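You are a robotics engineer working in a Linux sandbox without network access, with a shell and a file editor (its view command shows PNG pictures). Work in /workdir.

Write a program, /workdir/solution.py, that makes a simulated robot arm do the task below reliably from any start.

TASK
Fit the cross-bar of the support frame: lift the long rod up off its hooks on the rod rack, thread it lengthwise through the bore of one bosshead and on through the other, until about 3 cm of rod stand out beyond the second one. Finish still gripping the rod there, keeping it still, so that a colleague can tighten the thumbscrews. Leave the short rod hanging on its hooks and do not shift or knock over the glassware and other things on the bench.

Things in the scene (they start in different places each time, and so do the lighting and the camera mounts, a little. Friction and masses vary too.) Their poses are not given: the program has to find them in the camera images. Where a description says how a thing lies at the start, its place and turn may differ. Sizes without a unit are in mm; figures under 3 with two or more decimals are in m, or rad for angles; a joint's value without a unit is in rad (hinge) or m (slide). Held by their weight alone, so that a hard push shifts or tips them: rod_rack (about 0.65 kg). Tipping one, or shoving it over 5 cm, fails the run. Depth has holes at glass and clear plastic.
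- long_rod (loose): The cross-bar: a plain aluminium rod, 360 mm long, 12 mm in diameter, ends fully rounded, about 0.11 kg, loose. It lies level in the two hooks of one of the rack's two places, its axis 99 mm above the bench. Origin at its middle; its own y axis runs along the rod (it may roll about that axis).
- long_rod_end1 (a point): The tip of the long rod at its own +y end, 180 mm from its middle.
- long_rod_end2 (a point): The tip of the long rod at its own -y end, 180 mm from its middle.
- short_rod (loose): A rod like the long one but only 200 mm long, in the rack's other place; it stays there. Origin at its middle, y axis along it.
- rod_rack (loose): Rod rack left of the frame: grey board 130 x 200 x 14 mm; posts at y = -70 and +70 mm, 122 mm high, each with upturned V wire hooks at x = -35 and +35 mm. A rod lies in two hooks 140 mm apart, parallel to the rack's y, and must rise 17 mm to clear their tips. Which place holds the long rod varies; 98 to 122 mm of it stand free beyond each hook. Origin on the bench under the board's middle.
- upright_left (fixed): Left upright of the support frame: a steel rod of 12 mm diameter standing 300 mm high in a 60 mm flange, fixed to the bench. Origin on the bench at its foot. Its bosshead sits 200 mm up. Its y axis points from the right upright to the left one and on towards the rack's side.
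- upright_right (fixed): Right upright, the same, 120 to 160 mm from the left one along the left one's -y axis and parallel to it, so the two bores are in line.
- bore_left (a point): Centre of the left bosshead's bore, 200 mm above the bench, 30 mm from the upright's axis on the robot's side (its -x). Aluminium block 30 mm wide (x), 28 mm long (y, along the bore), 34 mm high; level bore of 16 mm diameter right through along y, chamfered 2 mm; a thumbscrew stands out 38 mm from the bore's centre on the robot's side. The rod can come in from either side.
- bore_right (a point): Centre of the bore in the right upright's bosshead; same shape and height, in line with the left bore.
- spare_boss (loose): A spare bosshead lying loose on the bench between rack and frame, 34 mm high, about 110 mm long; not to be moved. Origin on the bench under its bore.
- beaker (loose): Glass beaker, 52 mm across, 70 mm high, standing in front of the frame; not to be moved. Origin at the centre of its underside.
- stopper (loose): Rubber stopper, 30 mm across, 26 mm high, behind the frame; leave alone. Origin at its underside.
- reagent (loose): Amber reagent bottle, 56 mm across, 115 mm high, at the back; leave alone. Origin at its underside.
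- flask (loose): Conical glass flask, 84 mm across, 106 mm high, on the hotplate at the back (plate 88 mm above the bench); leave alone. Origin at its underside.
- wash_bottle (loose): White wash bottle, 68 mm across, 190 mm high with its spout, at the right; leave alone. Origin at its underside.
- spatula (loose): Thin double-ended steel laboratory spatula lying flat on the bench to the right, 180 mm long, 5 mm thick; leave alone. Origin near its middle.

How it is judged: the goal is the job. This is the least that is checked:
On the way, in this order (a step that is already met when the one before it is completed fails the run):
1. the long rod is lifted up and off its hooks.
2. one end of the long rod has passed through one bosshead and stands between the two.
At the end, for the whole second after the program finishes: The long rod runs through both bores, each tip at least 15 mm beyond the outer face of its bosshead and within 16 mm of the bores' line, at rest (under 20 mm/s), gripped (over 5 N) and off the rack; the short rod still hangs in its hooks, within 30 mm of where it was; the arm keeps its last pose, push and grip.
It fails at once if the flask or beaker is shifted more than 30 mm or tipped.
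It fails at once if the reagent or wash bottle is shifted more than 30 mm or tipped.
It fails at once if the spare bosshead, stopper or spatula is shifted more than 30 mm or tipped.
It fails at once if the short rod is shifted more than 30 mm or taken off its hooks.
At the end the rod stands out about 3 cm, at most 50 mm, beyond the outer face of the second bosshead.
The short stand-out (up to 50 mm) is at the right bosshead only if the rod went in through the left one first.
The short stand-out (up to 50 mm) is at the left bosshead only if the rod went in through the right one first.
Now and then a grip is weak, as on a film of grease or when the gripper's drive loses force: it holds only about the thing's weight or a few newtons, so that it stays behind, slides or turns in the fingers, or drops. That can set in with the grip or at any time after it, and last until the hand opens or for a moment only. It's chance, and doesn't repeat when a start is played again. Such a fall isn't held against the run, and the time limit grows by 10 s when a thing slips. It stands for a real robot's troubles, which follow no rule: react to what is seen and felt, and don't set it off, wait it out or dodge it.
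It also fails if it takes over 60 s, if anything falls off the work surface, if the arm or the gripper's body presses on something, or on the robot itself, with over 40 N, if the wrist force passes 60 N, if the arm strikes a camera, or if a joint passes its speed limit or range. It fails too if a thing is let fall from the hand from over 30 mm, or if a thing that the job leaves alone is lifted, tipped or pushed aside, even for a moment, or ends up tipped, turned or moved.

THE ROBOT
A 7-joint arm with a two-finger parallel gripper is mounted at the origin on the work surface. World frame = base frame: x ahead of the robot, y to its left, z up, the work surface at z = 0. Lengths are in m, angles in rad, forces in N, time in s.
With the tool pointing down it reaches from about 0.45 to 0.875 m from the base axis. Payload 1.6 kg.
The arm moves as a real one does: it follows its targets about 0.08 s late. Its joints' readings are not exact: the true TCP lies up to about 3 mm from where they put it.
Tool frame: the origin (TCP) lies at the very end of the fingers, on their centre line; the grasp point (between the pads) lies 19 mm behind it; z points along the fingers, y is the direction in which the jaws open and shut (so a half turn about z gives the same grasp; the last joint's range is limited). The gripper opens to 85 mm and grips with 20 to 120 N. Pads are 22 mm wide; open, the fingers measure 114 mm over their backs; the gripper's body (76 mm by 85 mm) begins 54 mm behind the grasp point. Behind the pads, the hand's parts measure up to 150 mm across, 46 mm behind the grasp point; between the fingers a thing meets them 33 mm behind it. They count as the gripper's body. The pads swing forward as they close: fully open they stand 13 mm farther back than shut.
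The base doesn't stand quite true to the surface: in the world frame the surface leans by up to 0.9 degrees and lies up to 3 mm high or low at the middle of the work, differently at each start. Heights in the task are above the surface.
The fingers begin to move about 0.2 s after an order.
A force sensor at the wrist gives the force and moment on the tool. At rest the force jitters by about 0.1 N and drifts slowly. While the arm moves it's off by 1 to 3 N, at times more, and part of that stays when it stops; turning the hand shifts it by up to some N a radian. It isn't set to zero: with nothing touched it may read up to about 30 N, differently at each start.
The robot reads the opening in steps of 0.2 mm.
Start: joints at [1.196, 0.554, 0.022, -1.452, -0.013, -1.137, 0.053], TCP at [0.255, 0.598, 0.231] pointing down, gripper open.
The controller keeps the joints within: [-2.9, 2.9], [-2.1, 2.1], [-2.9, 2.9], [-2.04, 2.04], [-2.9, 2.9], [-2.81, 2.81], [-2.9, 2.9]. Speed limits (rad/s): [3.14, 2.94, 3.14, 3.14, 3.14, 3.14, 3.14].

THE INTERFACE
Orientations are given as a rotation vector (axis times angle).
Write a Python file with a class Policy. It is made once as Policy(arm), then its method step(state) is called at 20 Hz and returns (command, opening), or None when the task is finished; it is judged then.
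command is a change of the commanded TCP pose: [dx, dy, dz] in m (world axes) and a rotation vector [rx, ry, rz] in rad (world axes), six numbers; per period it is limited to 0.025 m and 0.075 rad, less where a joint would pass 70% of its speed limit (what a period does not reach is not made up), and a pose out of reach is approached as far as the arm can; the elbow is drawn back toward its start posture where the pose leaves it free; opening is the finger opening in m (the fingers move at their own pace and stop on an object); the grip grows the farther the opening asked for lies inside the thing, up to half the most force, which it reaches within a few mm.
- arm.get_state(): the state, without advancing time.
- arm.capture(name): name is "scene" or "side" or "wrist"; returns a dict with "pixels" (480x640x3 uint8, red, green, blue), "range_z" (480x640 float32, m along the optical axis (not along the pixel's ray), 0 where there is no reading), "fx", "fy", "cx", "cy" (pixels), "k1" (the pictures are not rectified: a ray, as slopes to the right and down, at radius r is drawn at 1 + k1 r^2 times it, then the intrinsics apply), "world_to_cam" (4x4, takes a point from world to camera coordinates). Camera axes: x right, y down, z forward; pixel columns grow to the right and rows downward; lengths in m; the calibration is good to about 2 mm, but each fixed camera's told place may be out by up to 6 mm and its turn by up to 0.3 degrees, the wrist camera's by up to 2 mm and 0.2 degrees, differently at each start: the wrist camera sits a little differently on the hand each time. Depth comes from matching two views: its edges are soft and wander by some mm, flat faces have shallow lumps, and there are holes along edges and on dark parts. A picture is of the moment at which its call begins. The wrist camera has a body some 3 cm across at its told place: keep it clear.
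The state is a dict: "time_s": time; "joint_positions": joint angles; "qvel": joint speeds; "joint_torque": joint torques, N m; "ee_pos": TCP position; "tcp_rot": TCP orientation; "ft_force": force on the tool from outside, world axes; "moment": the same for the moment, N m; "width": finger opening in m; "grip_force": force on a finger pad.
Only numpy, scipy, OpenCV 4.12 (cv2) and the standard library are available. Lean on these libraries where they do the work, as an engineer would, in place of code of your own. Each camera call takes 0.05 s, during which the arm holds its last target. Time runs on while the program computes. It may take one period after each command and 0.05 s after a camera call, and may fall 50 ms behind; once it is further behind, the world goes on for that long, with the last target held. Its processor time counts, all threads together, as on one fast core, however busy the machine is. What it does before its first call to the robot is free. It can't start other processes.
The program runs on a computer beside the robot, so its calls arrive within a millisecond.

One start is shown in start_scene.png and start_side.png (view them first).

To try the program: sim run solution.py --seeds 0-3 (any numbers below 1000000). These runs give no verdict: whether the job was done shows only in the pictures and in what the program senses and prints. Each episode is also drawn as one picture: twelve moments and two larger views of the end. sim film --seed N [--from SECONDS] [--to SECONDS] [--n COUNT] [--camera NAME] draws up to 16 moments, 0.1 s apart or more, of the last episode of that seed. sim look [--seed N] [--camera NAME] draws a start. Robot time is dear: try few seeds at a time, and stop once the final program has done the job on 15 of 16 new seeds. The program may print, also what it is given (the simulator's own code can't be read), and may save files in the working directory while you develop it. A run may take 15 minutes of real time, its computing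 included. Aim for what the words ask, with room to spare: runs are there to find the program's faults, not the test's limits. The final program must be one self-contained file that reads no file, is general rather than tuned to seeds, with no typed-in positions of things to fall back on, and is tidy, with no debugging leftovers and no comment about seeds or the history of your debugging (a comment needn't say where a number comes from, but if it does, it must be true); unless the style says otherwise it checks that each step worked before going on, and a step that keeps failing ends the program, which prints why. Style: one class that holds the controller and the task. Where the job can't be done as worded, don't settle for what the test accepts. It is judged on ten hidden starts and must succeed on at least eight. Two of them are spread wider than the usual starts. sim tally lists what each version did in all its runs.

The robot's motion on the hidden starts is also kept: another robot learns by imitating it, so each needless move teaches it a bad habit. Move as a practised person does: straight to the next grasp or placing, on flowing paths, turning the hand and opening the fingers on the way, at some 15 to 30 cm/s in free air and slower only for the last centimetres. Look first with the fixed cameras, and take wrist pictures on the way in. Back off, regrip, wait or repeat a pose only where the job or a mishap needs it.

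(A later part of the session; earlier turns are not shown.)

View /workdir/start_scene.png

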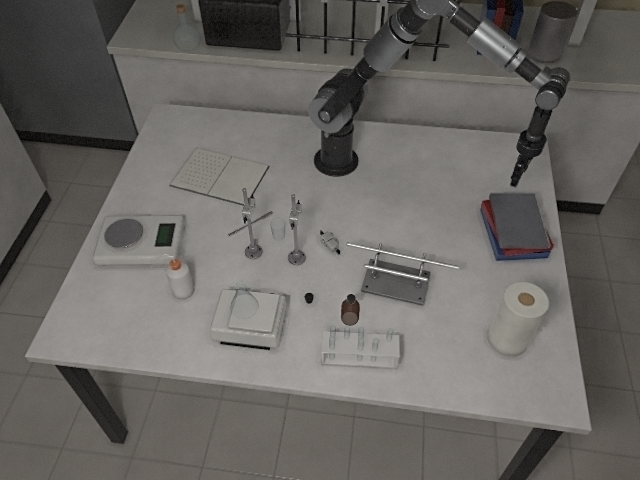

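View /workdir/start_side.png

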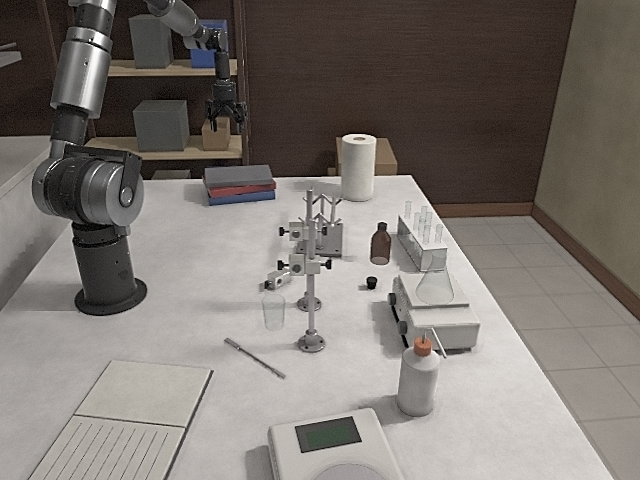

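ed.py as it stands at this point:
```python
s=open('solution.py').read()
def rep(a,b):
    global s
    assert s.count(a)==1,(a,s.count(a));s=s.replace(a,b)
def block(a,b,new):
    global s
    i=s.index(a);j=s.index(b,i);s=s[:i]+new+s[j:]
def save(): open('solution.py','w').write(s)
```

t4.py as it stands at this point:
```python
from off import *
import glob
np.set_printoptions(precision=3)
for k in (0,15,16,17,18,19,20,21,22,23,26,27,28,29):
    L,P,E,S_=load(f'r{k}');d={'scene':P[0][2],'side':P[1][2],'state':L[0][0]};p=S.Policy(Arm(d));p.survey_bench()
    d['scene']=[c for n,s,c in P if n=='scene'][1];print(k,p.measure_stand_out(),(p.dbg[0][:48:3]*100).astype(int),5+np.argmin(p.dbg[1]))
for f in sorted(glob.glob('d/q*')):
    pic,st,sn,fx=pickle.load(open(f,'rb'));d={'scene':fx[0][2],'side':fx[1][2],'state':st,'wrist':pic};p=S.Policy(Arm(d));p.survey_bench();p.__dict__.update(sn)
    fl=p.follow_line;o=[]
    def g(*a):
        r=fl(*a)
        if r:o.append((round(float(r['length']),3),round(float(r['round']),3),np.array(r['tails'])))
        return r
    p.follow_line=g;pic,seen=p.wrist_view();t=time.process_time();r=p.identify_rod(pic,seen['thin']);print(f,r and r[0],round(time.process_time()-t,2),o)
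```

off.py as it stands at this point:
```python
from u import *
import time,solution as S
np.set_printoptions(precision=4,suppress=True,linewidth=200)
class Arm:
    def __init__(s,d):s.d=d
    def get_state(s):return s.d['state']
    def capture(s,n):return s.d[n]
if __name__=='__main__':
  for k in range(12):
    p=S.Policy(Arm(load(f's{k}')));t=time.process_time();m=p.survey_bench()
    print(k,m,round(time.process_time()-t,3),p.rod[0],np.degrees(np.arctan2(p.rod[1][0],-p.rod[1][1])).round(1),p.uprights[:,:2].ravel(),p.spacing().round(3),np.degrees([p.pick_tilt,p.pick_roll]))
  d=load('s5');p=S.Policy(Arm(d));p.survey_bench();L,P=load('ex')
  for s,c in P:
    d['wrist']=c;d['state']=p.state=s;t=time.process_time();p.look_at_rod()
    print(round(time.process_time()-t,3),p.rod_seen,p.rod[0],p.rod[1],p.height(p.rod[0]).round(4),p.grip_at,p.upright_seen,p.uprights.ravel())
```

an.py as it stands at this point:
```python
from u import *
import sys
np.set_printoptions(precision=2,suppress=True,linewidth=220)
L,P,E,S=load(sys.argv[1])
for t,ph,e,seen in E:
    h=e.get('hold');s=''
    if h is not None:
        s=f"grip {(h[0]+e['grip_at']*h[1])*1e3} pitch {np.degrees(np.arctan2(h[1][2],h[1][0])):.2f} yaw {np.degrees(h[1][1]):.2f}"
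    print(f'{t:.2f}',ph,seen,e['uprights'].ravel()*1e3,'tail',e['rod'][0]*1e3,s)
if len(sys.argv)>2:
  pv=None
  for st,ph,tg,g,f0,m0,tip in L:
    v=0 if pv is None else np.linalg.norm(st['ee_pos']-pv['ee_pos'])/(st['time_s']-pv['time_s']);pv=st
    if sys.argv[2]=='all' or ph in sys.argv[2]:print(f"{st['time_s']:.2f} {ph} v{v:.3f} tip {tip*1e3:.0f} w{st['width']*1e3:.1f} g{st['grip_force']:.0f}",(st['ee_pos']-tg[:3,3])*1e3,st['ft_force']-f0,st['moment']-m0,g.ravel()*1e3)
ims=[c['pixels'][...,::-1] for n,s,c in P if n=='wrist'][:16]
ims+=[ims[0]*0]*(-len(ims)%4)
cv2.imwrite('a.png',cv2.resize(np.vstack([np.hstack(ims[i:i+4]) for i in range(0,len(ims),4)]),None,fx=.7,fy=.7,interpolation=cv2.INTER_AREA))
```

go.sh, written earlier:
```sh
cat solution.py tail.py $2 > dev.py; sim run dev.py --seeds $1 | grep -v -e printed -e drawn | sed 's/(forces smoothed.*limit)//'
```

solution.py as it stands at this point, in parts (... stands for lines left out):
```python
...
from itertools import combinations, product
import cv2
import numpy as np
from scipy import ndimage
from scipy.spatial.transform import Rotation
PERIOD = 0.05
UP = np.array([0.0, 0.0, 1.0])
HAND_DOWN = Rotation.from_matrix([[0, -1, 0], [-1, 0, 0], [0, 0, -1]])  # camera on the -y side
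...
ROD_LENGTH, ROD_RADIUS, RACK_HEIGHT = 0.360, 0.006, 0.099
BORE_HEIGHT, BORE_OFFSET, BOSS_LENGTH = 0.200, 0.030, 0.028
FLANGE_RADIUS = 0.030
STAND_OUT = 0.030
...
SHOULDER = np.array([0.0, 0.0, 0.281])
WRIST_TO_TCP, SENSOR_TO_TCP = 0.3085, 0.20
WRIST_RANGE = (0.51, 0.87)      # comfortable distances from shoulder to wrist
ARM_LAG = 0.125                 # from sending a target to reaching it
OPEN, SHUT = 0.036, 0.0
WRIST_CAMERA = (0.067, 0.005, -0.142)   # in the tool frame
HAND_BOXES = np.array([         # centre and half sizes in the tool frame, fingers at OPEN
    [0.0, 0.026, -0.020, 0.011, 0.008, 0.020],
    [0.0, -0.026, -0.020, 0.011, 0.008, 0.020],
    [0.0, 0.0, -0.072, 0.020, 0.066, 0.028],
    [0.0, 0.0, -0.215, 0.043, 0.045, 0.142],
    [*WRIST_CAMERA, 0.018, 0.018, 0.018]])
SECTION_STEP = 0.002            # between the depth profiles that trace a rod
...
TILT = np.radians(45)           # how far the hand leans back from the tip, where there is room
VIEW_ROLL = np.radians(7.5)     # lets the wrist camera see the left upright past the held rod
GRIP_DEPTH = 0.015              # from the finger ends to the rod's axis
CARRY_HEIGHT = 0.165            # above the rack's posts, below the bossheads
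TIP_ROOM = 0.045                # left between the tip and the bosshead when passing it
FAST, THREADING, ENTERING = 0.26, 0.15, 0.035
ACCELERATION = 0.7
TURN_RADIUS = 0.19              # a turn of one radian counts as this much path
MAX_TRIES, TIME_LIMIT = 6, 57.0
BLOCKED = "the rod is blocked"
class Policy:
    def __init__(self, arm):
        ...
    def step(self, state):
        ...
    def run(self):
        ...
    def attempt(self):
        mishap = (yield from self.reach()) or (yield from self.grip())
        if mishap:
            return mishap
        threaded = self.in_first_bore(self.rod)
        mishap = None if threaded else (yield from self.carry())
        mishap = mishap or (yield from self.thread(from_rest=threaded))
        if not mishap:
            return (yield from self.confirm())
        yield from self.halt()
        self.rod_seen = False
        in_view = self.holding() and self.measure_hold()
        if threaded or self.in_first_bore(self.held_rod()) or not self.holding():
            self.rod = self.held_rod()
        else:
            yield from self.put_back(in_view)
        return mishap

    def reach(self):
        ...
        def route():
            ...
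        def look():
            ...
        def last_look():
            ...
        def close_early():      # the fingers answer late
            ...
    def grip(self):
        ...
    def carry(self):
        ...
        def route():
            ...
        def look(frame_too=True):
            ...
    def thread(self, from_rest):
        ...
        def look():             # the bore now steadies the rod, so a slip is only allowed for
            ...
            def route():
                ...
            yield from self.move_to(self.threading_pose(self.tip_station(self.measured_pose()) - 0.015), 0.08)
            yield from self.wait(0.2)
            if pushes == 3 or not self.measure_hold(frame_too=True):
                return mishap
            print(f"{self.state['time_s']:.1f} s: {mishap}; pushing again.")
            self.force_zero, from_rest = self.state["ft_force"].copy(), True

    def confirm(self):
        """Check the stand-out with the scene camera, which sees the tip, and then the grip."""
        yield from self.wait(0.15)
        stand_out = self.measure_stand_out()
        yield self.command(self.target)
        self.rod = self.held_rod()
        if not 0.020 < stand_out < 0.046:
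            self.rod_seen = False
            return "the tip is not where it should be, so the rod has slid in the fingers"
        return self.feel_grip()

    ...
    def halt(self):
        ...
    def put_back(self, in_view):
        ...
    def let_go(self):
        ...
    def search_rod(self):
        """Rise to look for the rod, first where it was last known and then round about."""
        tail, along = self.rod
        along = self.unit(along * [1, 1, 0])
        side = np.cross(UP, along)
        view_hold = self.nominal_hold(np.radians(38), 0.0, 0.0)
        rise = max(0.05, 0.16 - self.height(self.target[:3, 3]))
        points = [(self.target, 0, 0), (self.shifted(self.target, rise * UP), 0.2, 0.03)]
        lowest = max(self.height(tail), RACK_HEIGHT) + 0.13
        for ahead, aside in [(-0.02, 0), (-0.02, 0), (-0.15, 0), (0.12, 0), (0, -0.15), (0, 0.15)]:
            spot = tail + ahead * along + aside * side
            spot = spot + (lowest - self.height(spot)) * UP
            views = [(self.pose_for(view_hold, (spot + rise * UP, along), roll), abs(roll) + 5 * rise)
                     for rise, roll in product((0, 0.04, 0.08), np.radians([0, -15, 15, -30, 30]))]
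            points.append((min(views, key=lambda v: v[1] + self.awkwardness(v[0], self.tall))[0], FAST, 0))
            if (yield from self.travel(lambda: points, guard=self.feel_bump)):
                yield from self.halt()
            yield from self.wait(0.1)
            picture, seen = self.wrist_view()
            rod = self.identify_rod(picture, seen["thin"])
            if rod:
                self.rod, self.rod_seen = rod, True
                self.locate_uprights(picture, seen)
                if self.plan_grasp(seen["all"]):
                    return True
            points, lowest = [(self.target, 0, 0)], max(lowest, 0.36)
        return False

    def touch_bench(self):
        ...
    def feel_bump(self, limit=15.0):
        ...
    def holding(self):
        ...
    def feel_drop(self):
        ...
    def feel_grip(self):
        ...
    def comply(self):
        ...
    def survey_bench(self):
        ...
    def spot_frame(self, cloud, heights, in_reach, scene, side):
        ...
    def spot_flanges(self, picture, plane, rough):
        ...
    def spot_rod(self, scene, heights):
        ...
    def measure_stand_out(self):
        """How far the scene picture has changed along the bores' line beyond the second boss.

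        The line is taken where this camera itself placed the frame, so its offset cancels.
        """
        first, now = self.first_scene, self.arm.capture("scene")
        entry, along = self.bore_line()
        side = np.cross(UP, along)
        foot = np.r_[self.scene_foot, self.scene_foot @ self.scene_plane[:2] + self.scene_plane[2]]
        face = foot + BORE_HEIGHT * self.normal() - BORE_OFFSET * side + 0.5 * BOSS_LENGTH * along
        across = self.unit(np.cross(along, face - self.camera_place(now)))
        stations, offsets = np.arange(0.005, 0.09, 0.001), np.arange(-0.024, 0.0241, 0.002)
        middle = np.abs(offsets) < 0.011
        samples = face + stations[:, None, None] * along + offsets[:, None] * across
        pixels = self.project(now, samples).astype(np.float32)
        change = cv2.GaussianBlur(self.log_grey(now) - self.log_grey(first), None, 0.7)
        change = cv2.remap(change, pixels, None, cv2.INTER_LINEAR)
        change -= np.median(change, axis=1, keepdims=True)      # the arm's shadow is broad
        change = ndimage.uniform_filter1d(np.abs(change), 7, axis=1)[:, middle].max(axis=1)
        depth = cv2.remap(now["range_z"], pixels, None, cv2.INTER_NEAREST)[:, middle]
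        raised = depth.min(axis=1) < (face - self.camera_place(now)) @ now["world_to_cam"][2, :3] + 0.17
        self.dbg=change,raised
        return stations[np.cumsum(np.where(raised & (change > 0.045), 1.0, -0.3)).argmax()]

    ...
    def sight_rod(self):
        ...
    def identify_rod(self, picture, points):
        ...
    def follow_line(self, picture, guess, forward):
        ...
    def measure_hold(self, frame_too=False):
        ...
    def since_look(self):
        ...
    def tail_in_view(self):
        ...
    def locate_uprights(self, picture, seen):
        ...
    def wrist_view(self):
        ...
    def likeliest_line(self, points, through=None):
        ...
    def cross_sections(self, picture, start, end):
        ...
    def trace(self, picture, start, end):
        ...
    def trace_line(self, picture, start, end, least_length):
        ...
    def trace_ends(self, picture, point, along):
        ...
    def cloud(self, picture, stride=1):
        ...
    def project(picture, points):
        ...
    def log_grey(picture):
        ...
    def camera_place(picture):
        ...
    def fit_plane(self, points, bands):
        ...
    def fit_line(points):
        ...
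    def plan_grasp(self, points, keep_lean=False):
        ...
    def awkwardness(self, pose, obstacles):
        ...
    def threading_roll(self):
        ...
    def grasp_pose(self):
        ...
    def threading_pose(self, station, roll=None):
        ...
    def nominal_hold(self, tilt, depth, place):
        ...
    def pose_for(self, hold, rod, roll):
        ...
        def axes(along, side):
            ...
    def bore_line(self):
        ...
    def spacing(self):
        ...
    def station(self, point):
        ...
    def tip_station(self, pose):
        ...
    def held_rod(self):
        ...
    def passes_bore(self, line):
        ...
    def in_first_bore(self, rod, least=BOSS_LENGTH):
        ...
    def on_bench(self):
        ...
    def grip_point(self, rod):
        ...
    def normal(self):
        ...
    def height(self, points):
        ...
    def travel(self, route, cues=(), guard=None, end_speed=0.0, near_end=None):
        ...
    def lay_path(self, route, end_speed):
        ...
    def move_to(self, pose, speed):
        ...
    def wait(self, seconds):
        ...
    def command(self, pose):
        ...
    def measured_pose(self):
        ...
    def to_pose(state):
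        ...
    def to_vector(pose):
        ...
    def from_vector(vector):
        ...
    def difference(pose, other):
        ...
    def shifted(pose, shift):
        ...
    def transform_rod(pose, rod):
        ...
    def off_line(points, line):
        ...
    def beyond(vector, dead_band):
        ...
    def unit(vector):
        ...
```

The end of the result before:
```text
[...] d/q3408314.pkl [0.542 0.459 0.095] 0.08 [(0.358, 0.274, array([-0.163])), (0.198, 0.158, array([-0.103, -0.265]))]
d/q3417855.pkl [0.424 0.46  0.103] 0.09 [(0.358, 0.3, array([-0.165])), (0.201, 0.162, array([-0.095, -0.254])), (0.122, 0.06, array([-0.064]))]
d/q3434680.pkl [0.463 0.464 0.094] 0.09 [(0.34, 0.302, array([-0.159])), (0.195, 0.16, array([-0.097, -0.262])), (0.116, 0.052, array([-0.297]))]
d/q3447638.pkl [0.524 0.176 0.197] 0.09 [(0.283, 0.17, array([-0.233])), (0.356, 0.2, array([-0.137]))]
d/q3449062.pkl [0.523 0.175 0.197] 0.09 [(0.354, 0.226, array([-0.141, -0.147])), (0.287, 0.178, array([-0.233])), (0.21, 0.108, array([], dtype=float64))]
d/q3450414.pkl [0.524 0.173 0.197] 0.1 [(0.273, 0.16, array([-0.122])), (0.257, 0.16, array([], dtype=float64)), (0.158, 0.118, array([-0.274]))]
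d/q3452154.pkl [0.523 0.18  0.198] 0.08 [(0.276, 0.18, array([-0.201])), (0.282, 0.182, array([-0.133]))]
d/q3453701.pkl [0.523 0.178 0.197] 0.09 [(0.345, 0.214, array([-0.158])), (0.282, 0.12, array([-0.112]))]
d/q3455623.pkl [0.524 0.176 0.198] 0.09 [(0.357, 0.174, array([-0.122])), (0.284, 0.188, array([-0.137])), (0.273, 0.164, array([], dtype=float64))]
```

```bash
cd /workdir; python3 - <<'E'
from ed import *
rep("(change > 0.045)","(change > 0.025)")
rep("[(-0.02, 0), (-0.02, 0), (-0.15, 0), (0.12, 0), (0, -0.15), (0, 0.15)]","[(-0.07, 0), (-0.07, 0), (-0.2, 0), (0.08, 0), (-0.07, -0.15), (-0.07, 0.15)]")
rep("""            return (yield from self.confirm())
""","""            pushed = np.linalg.norm(self.held_rod()[0] - self.rod[0])
            return (yield from self.confirm(may_have_slid=pushed > 0.008))
""")
rep("def confirm(self):","def confirm(self, may_have_slid):")
rep("if not 0.020 < stand_out < 0.046:","if may_have_slid and not 0.020 < stand_out < 0.046:")
save()
E
python3 t4.py | head -14 | cut -c1-9 | xargs; python3 - <<'E'
from off import *
for k in range(1,15):
    L,P,E,S_=load(f'r{k}');d={'scene':P[0][2],'side':P[1][2],'state':L[0][0]};p=S.Policy(Arm(d));p.survey_bench();d['scene']=P[-3][2]
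    print(p.measure_stand_out().round(3),end=' ')
E
sed -i '/self.dbg=/d' solution.py; rm d/q*; sh go.sh 6; sh go.sh 14-25
```

```text
0 0.033 [ 15 0.032 16 0.029 17 0.033 18 0.0310 19 0.032 20 0.032 21 0.028 22 0.028 23 0.032 26 0.0300 27 0.028 28 0.027 29 0.041
0.005 0.005 0.005 0.01 0.005 0.005 0.005 0.005 0.005 0.007 0.005 0.012 0.005 0.005 seed 6: ran (9.92 s, 0.07 s of it while the program computed)
  peaks : {'wrist_N': 3.09, 'joint_speed': 0.37}
    Done: the rod is held through both bossheads.
    r356784 reach@0.0 grip@3.0 carry@3.1 thread@5.5 confirm@8.2 tilt/roll/at/roll [45.  0.  7.] 0.066
      maxF 3.4 maxM 0.11 give [0. 0. 0. 0. 0. 0.] standout 0.029
1 run
seed 14: ran (10.07 s, 0.07 s of it while the program computed)
  peaks : {'wrist_N': 2.68, 'joint_speed': 0.37}
    Done: the rod is held through both bossheads.
    r358797 reach@0.0 grip@3.1 carry@3.2 thread@5.6 confirm@8.4 tilt/roll/at/roll [45.  0. 30.] 0.074
      maxF 2.8 maxM 0.10 give [0. 0. 0. 0. 0. 0.] standout 0.029
seed 15: ran (9.67 s, 0.07 s of it while the program computed)
  peaks : {'wrist_N': 3.44, 'joint_speed': 0.42}
    Done: the rod is held through both bossheads.
    r359090 reach@0.0 grip@3.1 carry@3.2 thread@5.0 confirm@8.0 tilt/roll/at/roll [45.  0.  7.] 0.082
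      maxF 2.5 maxM 0.13 give [0. 0. 0. 0. 0. 0.] standout 0.034999999999999996
seed 16: ran (9.43 s, 0.08 s of it while the program computed)
  peaks : {'wrist_N': 2.65, 'joint_speed': 0.36}
    Done: the rod is held through both bossheads.
    r358796 reach@0.0 grip@3.1 carry@3.3 thread@4.8 confirm@7.7 tilt/roll/at/roll [45.  0.  7.] 0.066
      maxF 2.0 maxM 0.10 give [0. 0. 0. 0. 0. 0.] standout 0.029
seed 17: ran (9.89 s, 0.09 s of it while the program computed)
  peaks : {'wrist_N': 2.93, 'joint_speed': 0.36}
    Done: the rod is held through both bossheads.
    r358980 reach@0.0 grip@3.1 carry@3.3 thread@5.3 confirm@8.2 tilt/roll/at/roll [45.  0.  7.] 0.082
      maxF 4.0 maxM 0.23 give [0. 0. 0. 0. 0. 0.] standout 0.031000000000000003
seed 18: ran (9.37 s, 0.07 s of it while the program computed)
  peaks : {'wrist_N': 2.62, 'joint_speed': 0.35}
    Done: the rod is held through both bossheads.
    r360975 reach@0.0 grip@3.4 carry@3.5 thread@4.9 confirm@7.7 tilt/roll/at/roll [45.  0.  7.] 0.082
      maxF 3.2 maxM 0.11 give [0. 0. 0. 0. 0. 0.] standout 0.032
seed 19: ran (20.22 s, 0.07 s of it while the program computed)
  peaks : {'wrist_N': 10.77, 'joint_speed': 0.36}
      put_back in_view True turn 52.0 grip [ -1.615   -2.1404 -13.4125] force 62.5 width 0.010122
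    8.0 s: the rod turned 7 degrees in the fingers; gripping afresh.
      search q3609307 (array([0.443, 0.435, 0.099]), array([ 0.09, -1.  , -0.01]))
      put_back in_view True turn 48.9 grip [ -1.2994  -2.1876 -14.4593] force 60.2 width 0.010122
    12.8 s: the rod turned 4 degrees in the fingers; gripping afresh.
    Done: the rod is held through both bossheads.
    r363679 reach@0.0 grip@3.1 carry@3.2 let_go@8.0 search_rod@8.4 reach@10.1 grip@11.6 carry@11.8 let_go@12.8 reach@13.2 grip@13.4 carry@13.7 thread@15.7 confirm@18.5 tilt/roll/at/roll [45.  0.  7.] 0.074
      maxF 2.7 maxM 0.13 give [0. 0. 0. 0. 0. 0.] standout 0.032
seed 20: ran (13.09 s, 0.09 s of it while the program computed)
  peaks : {'wrist_N': 2.67, 'joint_speed': 0.36}
    3.2 s: the rod is not where it was expected; gripping afresh.
      search q3600302 (array([0.564, 0.398, 0.096]), array([-0.39, -0.92,  0.01]))
    Done: the rod is held through both bossheads.
    r361256 reach@0.0 let_go@3.2 search_rod@3.2 reach@4.8 grip@6.4 carry@6.6 thread@8.5 confirm@11.4 tilt/roll/at/roll [45.  0.  7.] 0.066
      maxF 2.5 maxM 0.14 give [0. 0. 0. 0. 0. 0.] standout 0.026000000000000002
seed 21: ran (9.85 s, 0.15 s of it while the program computed)
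  peaks : {'wrist_N': 3.04, 'joint_speed': 0.34}
    Done: the rod is held through both bossheads.
    r360949 reach@0.0 grip@3.6 carry@3.7 thread@5.5 confirm@8.1 tilt/roll/at/roll [45.  0.  7.] 0.066
      maxF 2.6 maxM 0.10 give [0. 0. 0. 0. 0. 0.] standout 0.031000000000000003
seed 22: ran (9.2 s, 0.15 s of it while the program computed)
  peaks : {'wrist_N': 2.81, 'joint_speed': 0.37}
    Done: the rod is held through both bossheads.
    r363055 reach@0.0 grip@3.0 carry@3.1 thread@4.7 confirm@7.4 tilt/roll/at/roll [45.  0.  7.] 0.066
      maxF 2.0 maxM 0.11 give [0. 0. 0. 0. 0. 0.] standout 0.029
seed 23: ran (9.28 s, 0.08 s of it while the program computed)
  peaks : {'wrist_N': 2.33, 'joint_speed': 0.35}
    Done: the rod is held through both bossheads.
    r363159 reach@0.0 grip@3.5 carry@3.6 thread@4.8 confirm@7.6 tilt/roll/at/roll [45.  0.  7.] 0.074
      maxF 2.9 maxM 0.11 give [0. 0. 0. 0. 0. 0.] standout 0.031000000000000003
seed 24: ran (12.85 s, 0.15 s of it while the program computed)
  peaks : {'wrist_N': 2.81, 'joint_speed': 0.34}
    3.2 s: the rod is not where it was expected; gripping afresh.
      search q3624026 (array([0.563, 0.361, 0.104]), array([-0.38, -0.92, -0.01]))
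    Done: the rod is held through both bossheads.
    r363838 reach@0.0 let_go@3.2 search_rod@3.3 reach@4.9 grip@6.5 carry@6.7 thread@8.3 confirm@11.2 tilt/roll/at/roll [45.  0.  7.] 0.066
      maxF 3.3 maxM 0.11 give [0. 0. 0. 0. 0. 0.] standout 0.026000000000000002
seed 25: ran (18.49 s, 0.14 s of it while the program computed)
  peaks : {'wrist_N': 5.76, 'joint_speed': 0.36}
      put_back in_view True turn 52.7 grip [ -1.0515  -2.587  -14.7536] force 60.8 width 0.010122
    8.0 s: the rod turned 8 degrees in the fingers; gripping afresh.
      search q3656499 (array([0.375, 0.327, 0.097]), array([ 0.25, -0.97,  0.  ]))
    Done: the rod is held through both bossheads.
    r367001 reach@0.0 grip@3.2 carry@3.3 let_go@8.0 search_rod@8.4 reach@10.1 grip@11.7 carry@11.9 thread@13.9 confirm@16.8 tilt/roll/at/roll [45.  0.  7.] 0.082
      maxF 2.9 maxM 0.11 give [0. 0. 0. 0. 0. 0.] standout 0.038
12 run
```

```bash
cd /workdir; python3 an.py r363838 | head -5; cp a.png b.png; python3 an.py r363679; python3 an.py r361256 | head -5; python3 -c "
import cv2,numpy as np
cv2.imwrite('a.png',np.vstack([cv2.imread(f)[:336] for f in('a.png','b.png')]))"; sim film --seed 19 --from 4.0 --to 8.5 --n 16 --camera wrist
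```

View /workdir/a.png

```text
0.00 reach [False, False] [ 560.58 -171.22  197.11  568.4  -307.86  195.89] tail [565.17 363.92 100.82] 
2.55 reach [False, False] [ 560.58 -171.19  195.03  568.4  -307.82  192.97] tail [564.82 364.04 102.12] 
3.00 reach [False, False] [ 560.58 -171.21  196.19  568.4  -307.84  194.11] tail [564.77 364.05 103.23] 
4.90 reach [False, False] [ 560.59 -171.24  199.33  568.42 -307.88  197.76] tail [563.4  361.23 103.81] 
6.00 reach [False, False] [ 560.58 -171.2   196.5   568.41 -307.83  194.41] tail [563.63 361.14 103.48] 
0.00 reach [False, False] [ 606.54 -138.96  203.43  583.53 -267.92  202.43] tail [436.96 440.34 107.78] 
1.68 reach [False, False] [ 606.52 -138.91  195.58  583.52 -267.88  194.85] tail [440.86 438.29  98.16] 
2.58 reach [False, False] [ 606.52 -138.92  196.64  583.52 -267.88  196.  ] tail [442.55 438.44  98.79] 
3.52 carry [False, False] [ 606.52 -138.92  196.64  583.52 -267.88  196.  ] tail [442.55 438.44  98.79] grip [  0.14  -2.04 -14.82] pitch 45.59 yaw 0.18
4.08 carry [False, False] [ 606.52 -138.92  196.51  583.52 -267.88  195.71] tail [442.55 438.44  98.79] grip [  0.    -2.42 -14.68] pitch 45.45 yaw 0.33
4.72 carry [True, False] [ 604.63 -139.72  196.36  581.63 -268.69  195.23] tail [442.55 438.44  98.79] grip [ -1.64  -2.18 -13.4 ] pitch 51.93 yaw 0.01
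4.97 carry [True, False] [ 604.63 -139.72  196.36  581.63 -268.69  195.23] tail [442.55 438.44  98.79] grip [ -1.62  -2.14 -13.41] pitch 51.96 yaw 0.05
10.07 reach [True, False] [ 604.63 -139.73  197.75  581.63 -268.69  197.18] tail [443.06 434.6   99.3 ] grip [ -1.62  -2.14 -13.41] pitch 51.96 yaw 0.05
11.07 reach [True, False] [ 604.63 -139.73  197.5   581.63 -268.69  196.94] tail [443.17 434.6   99.55] grip [ -1.62  -2.14 -13.41] pitch 51.96 yaw 0.05
12.07 carry [True, False] [ 604.63 -139.73  197.5   581.63 -268.69  196.94] tail [443.17 434.6   99.55] grip [ -1.18  -2.24 -14.56] pitch 48.84 yaw 0.10
12.32 carry [True, False] [ 604.63 -139.73  197.5   581.63 -268.69  196.94] tail [443.17 434.6   99.55] grip [ -1.3   -2.19 -14.46] pitch 48.89 yaw 0.10
13.22 reach [True, False] [ 604.63 -139.73  197.46  581.63 -268.69  196.8 ] tail [444.   434.68  99.58] grip [ -1.3   -2.19 -14.46] pitch 48.89 yaw 0.10
14.03 carry [True, False] [ 604.63 -139.73  197.46  581.63 -268.69  196.8 ] tail [444.   434.68  99.58] grip [  0.33  -2.32 -15.14] pitch 45.38 yaw 0.19
14.57 carry [True, False] [ 606.41 -139.38  197.04  583.41 -268.34  196.33] tail [444.   434.68  99.58] grip [  0.37  -2.39 -15.18] pitch 45.40 yaw 0.20
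15.22 carry [True, False] [ 604.94 -139.15  196.61  581.93 -268.11  195.51] tail [444.   434.68  99.58] grip [  0.35  -2.27 -15.16] pitch 45.37 yaw 0.13
15.62 carry [True, False] [ 604.78 -139.12  196.55  581.78 -268.08  195.42] tail [444.   434.68  99.58] grip [  0.34  -2.11 -15.15] pitch 45.32 yaw 0.04
16.62 thread [True, False] [ 605.09 -139.08  196.51  582.09 -268.03  195.31] tail [444.   434.68  99.58] grip [  0.32  -2.08 -15.13] pitch 45.31 yaw 0.04
17.12 thread [True, False] [ 604.42 -138.57  196.47  581.42 -267.53  195.25] tail [444.   434.68  99.58] grip [  0.28  -2.18 -15.09] pitch 45.31 yaw 0.09
18.68 confirm [True, False] [ 604.42 -138.57  196.47  581.42 -267.53  195.25] tail [444.   434.68  99.58] grip [  0.28  -2.18 -15.09] pitch 45.31 yaw 0.09
0.00 reach [False, False] [ 618.   -177.6   207.4   626.33 -333.78  208.81] tail [571.97 402.12 101.11] 
2.49 reach [False, False] [ 617.99 -177.65  199.05  626.32 -333.83  199.89] tail [565.39 404.82  95.25] 
2.94 reach [False, False] [ 617.99 -177.65  199.34  626.32 -333.83  199.99] tail [566.48 404.36  95.77] 
4.84 reach [False, False] [ 617.99 -177.63  201.61  626.33 -333.81  202.85] tail [563.98 398.49  96.23] 
5.89 reach [False, False] [ 617.99 -177.64  199.62  626.32 -333.82  200.32] tail [564.03 398.47  96.04] 
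picture: /workdir/pics/part_2_19.png
```

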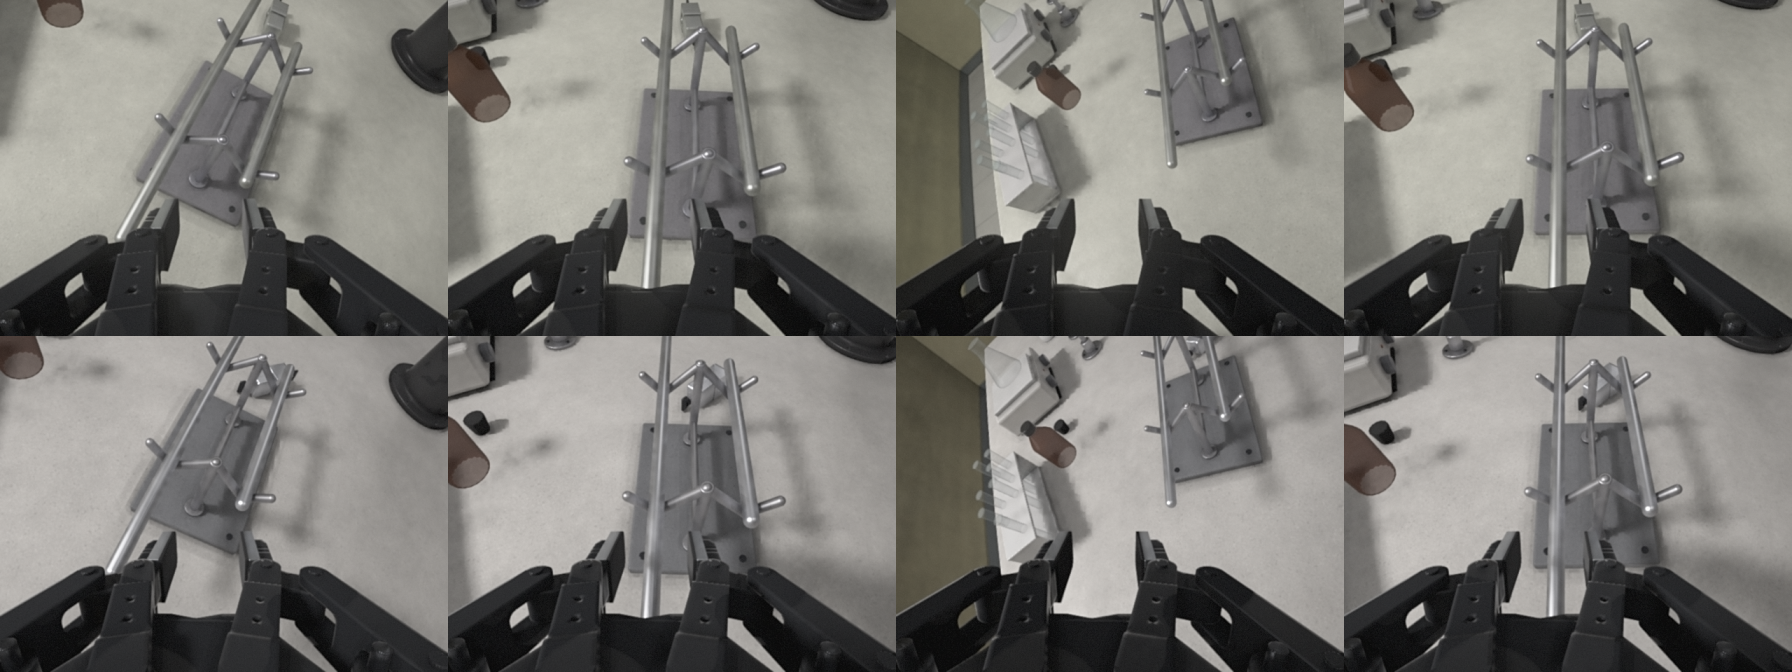

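```bash
cd /workdir; cat > t5.py <<'E'
from off import *
import itertools
np.set_printoptions(precision=2)
d=load('s5');p=S.Policy(Arm(d));p.survey_bench()
for x,y,yaw in itertools.product((.36,.5,.68),(.27,.5),(-28,0,28)):
    a=np.array([np.sin(np.radians(yaw)),-np.cos(np.radians(yaw)),0]);p.rod=(np.array([x,y,.099]),a);p.plan_grasp(None);g=p.grasp_pose();b=p.shifted(g,.06*p.unit(.5*S.UP-g[:3,2]))
    path,legs,ln,_=p.lay_path([(p.target,0,0),(b,.3,.05),(g,.14,0)],0);o=[];mn=9;aw=0
    for v,l in zip(path,legs):
        T=p.from_vector(v);q=p.transform_rod(np.linalg.inv(T),p.rod)[0]-S.WRIST_CAMERA
        mn=min(mn,np.linalg.norm(T[:3,3]-.3085*T[:3,2]-S.SHOULDER));aw=max(aw,p.awkwardness(T,p.tall))
        if -.3<q[0]/q[2]<.1 and l<1.1:o.append((l,q[0]/q[2],q[1]/q[2]))
    print(x,y,yaw,np.degrees([p.pick_tilt,p.pick_roll]),round(mn,2),round(aw,1),np.array(o)[::2].tolist() and np.array(o)[::2].round(2).tolist()[:7])
E
python3 t5.py
```

```text
0.36 0.27 -28 [45.  0.] 0.57 0 [[0.22, -0.28, 0.83], [0.28, -0.13, 0.76], [0.32, -0.0, 0.66], [0.38, 0.09, 0.54], [0.65, 0.06, -0.15], [0.7, -0.05, -0.23], [0.75, -0.17, -0.3]]
0.36 0.27 0 [45.  0.] 0.54 0 [[0.28, -0.26, 0.69], [0.32, -0.15, 0.61], [0.38, -0.08, 0.52], [0.43, -0.02, 0.42], [0.48, 0.01, 0.32], [0.52, 0.01, 0.23], [0.58, -0.01, 0.13]]
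0.36 0.27 28 [45.  8.] 0.52 0 [[0.35, -0.28, 0.55], [0.4, -0.23, 0.48], [0.45, -0.19, 0.41], [0.5, -0.17, 0.33], [0.55, -0.17, 0.26], [0.6, -0.18, 0.19], [0.65, -0.21, 0.13]]
0.36 0.5 -28 [45.  0.] 0.7 0 [[0.08, -0.26, 0.46], [0.12, -0.16, 0.43], [0.18, -0.08, 0.38], [0.22, -0.01, 0.31], [0.28, 0.05, 0.23], [0.32, 0.08, 0.14], [0.38, 0.09, 0.04]]
0.36 0.5 0 [45.  0.] 0.7 0 [[0.08, -0.28, 0.44], [0.12, -0.2, 0.4], [0.18, -0.13, 0.35], [0.22, -0.07, 0.28], [0.28, -0.04, 0.21], [0.32, -0.02, 0.13], [0.38, -0.01, 0.06]]
0.36 0.5 28 [45.  0.] 0.69 0 [[0.1, -0.27, 0.4], [0.15, -0.21, 0.35], [0.2, -0.17, 0.29], [0.25, -0.14, 0.24], [0.3, -0.12, 0.17], [0.35, -0.12, 0.11], [0.4, -0.13, 0.05]]
0.5 0.27 -28 [45.  0.] 0.68 0 [[0.15, -0.23, 1.2], [0.2, -0.03, 1.1], [0.7, 0.06, -0.41], [0.75, -0.11, -0.47], [0.8, -0.3, -0.48]]
0.5 0.27 0 [45.  0.] 0.64 0 [[0.18, -0.22, 1.06], [0.22, -0.07, 0.95], [0.28, 0.06, 0.83], [0.68, 0.04, -0.15], [0.73, -0.07, -0.22], [0.78, -0.21, -0.27]]
0.5 0.27 28 [45.  0.] 0.58 0 [[0.2, -0.25, 0.95], [0.25, -0.14, 0.85], [0.3, -0.05, 0.74], [0.35, 0.01, 0.64], [0.4, 0.05, 0.53], [0.45, 0.07, 0.42], [0.5, 0.07, 0.32]]
0.5 0.5 -28 [45.  0.] 0.7 0 [[0.0, -0.22, 0.95], [0.05, -0.05, 0.9], [0.1, 0.1, 0.82], [0.62, 0.0, -0.58], [0.68, -0.16, -0.62]]
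0.5 0.5 0 [45.  0.] 0.7 0 [[0.0, -0.22, 0.95], [0.05, -0.07, 0.87], [0.1, 0.06, 0.78], [0.6, 0.03, -0.36], [0.65, -0.09, -0.41], [0.7, -0.22, -0.45]]
0.5 0.5 28 [45.  0.] 0.7 0 [[0.0, -0.22, 0.95], [0.05, -0.1, 0.86], [0.1, 0.01, 0.76], [0.15, 0.09, 0.65], [0.55, 0.04, -0.13], [0.6, -0.04, -0.19], [0.65, -0.13, -0.24]]
0.68 0.27 -28 [45.  0.] 0.7 0 [[0.08, -0.24, 1.79], [0.12, 0.06, 1.67], [0.75, -0.03, -0.71], [0.8, -0.26, -0.7]]
0.68 0.27 0 [45.  0.] 0.7 0 [[0.08, -0.28, 1.7], [0.12, -0.04, 1.55], [0.73, 0.08, -0.38], [0.78, -0.09, -0.42], [0.82, -0.28, -0.42]]
0.68 0.27 28 [45.  0.] 0.69 0 [[0.1, -0.23, 1.55], [0.15, -0.04, 1.39], [0.7, 0.07, -0.1], [0.75, -0.05, -0.16], [0.8, -0.18, -0.19]]
0.68 0.5 -28 [20.  0.] 0.7 0.9 [[0.0, 0.04, 1.55], [0.7, -0.08, -0.81], [0.75, -0.29, -0.78]]
0.68 0.5 0 [20. -8.] 0.7 0.0 [[0.0, 0.04, 1.55], [0.7, -0.01, -0.53], [0.75, -0.18, -0.53]]
0.68 0.5 28 [ 20. -16.] 0.7 0.5 [[0.0, 0.04, 1.55], [0.7, 0.0, -0.27], [0.75, -0.13, -0.3], [0.8, -0.27, -0.29]]
```

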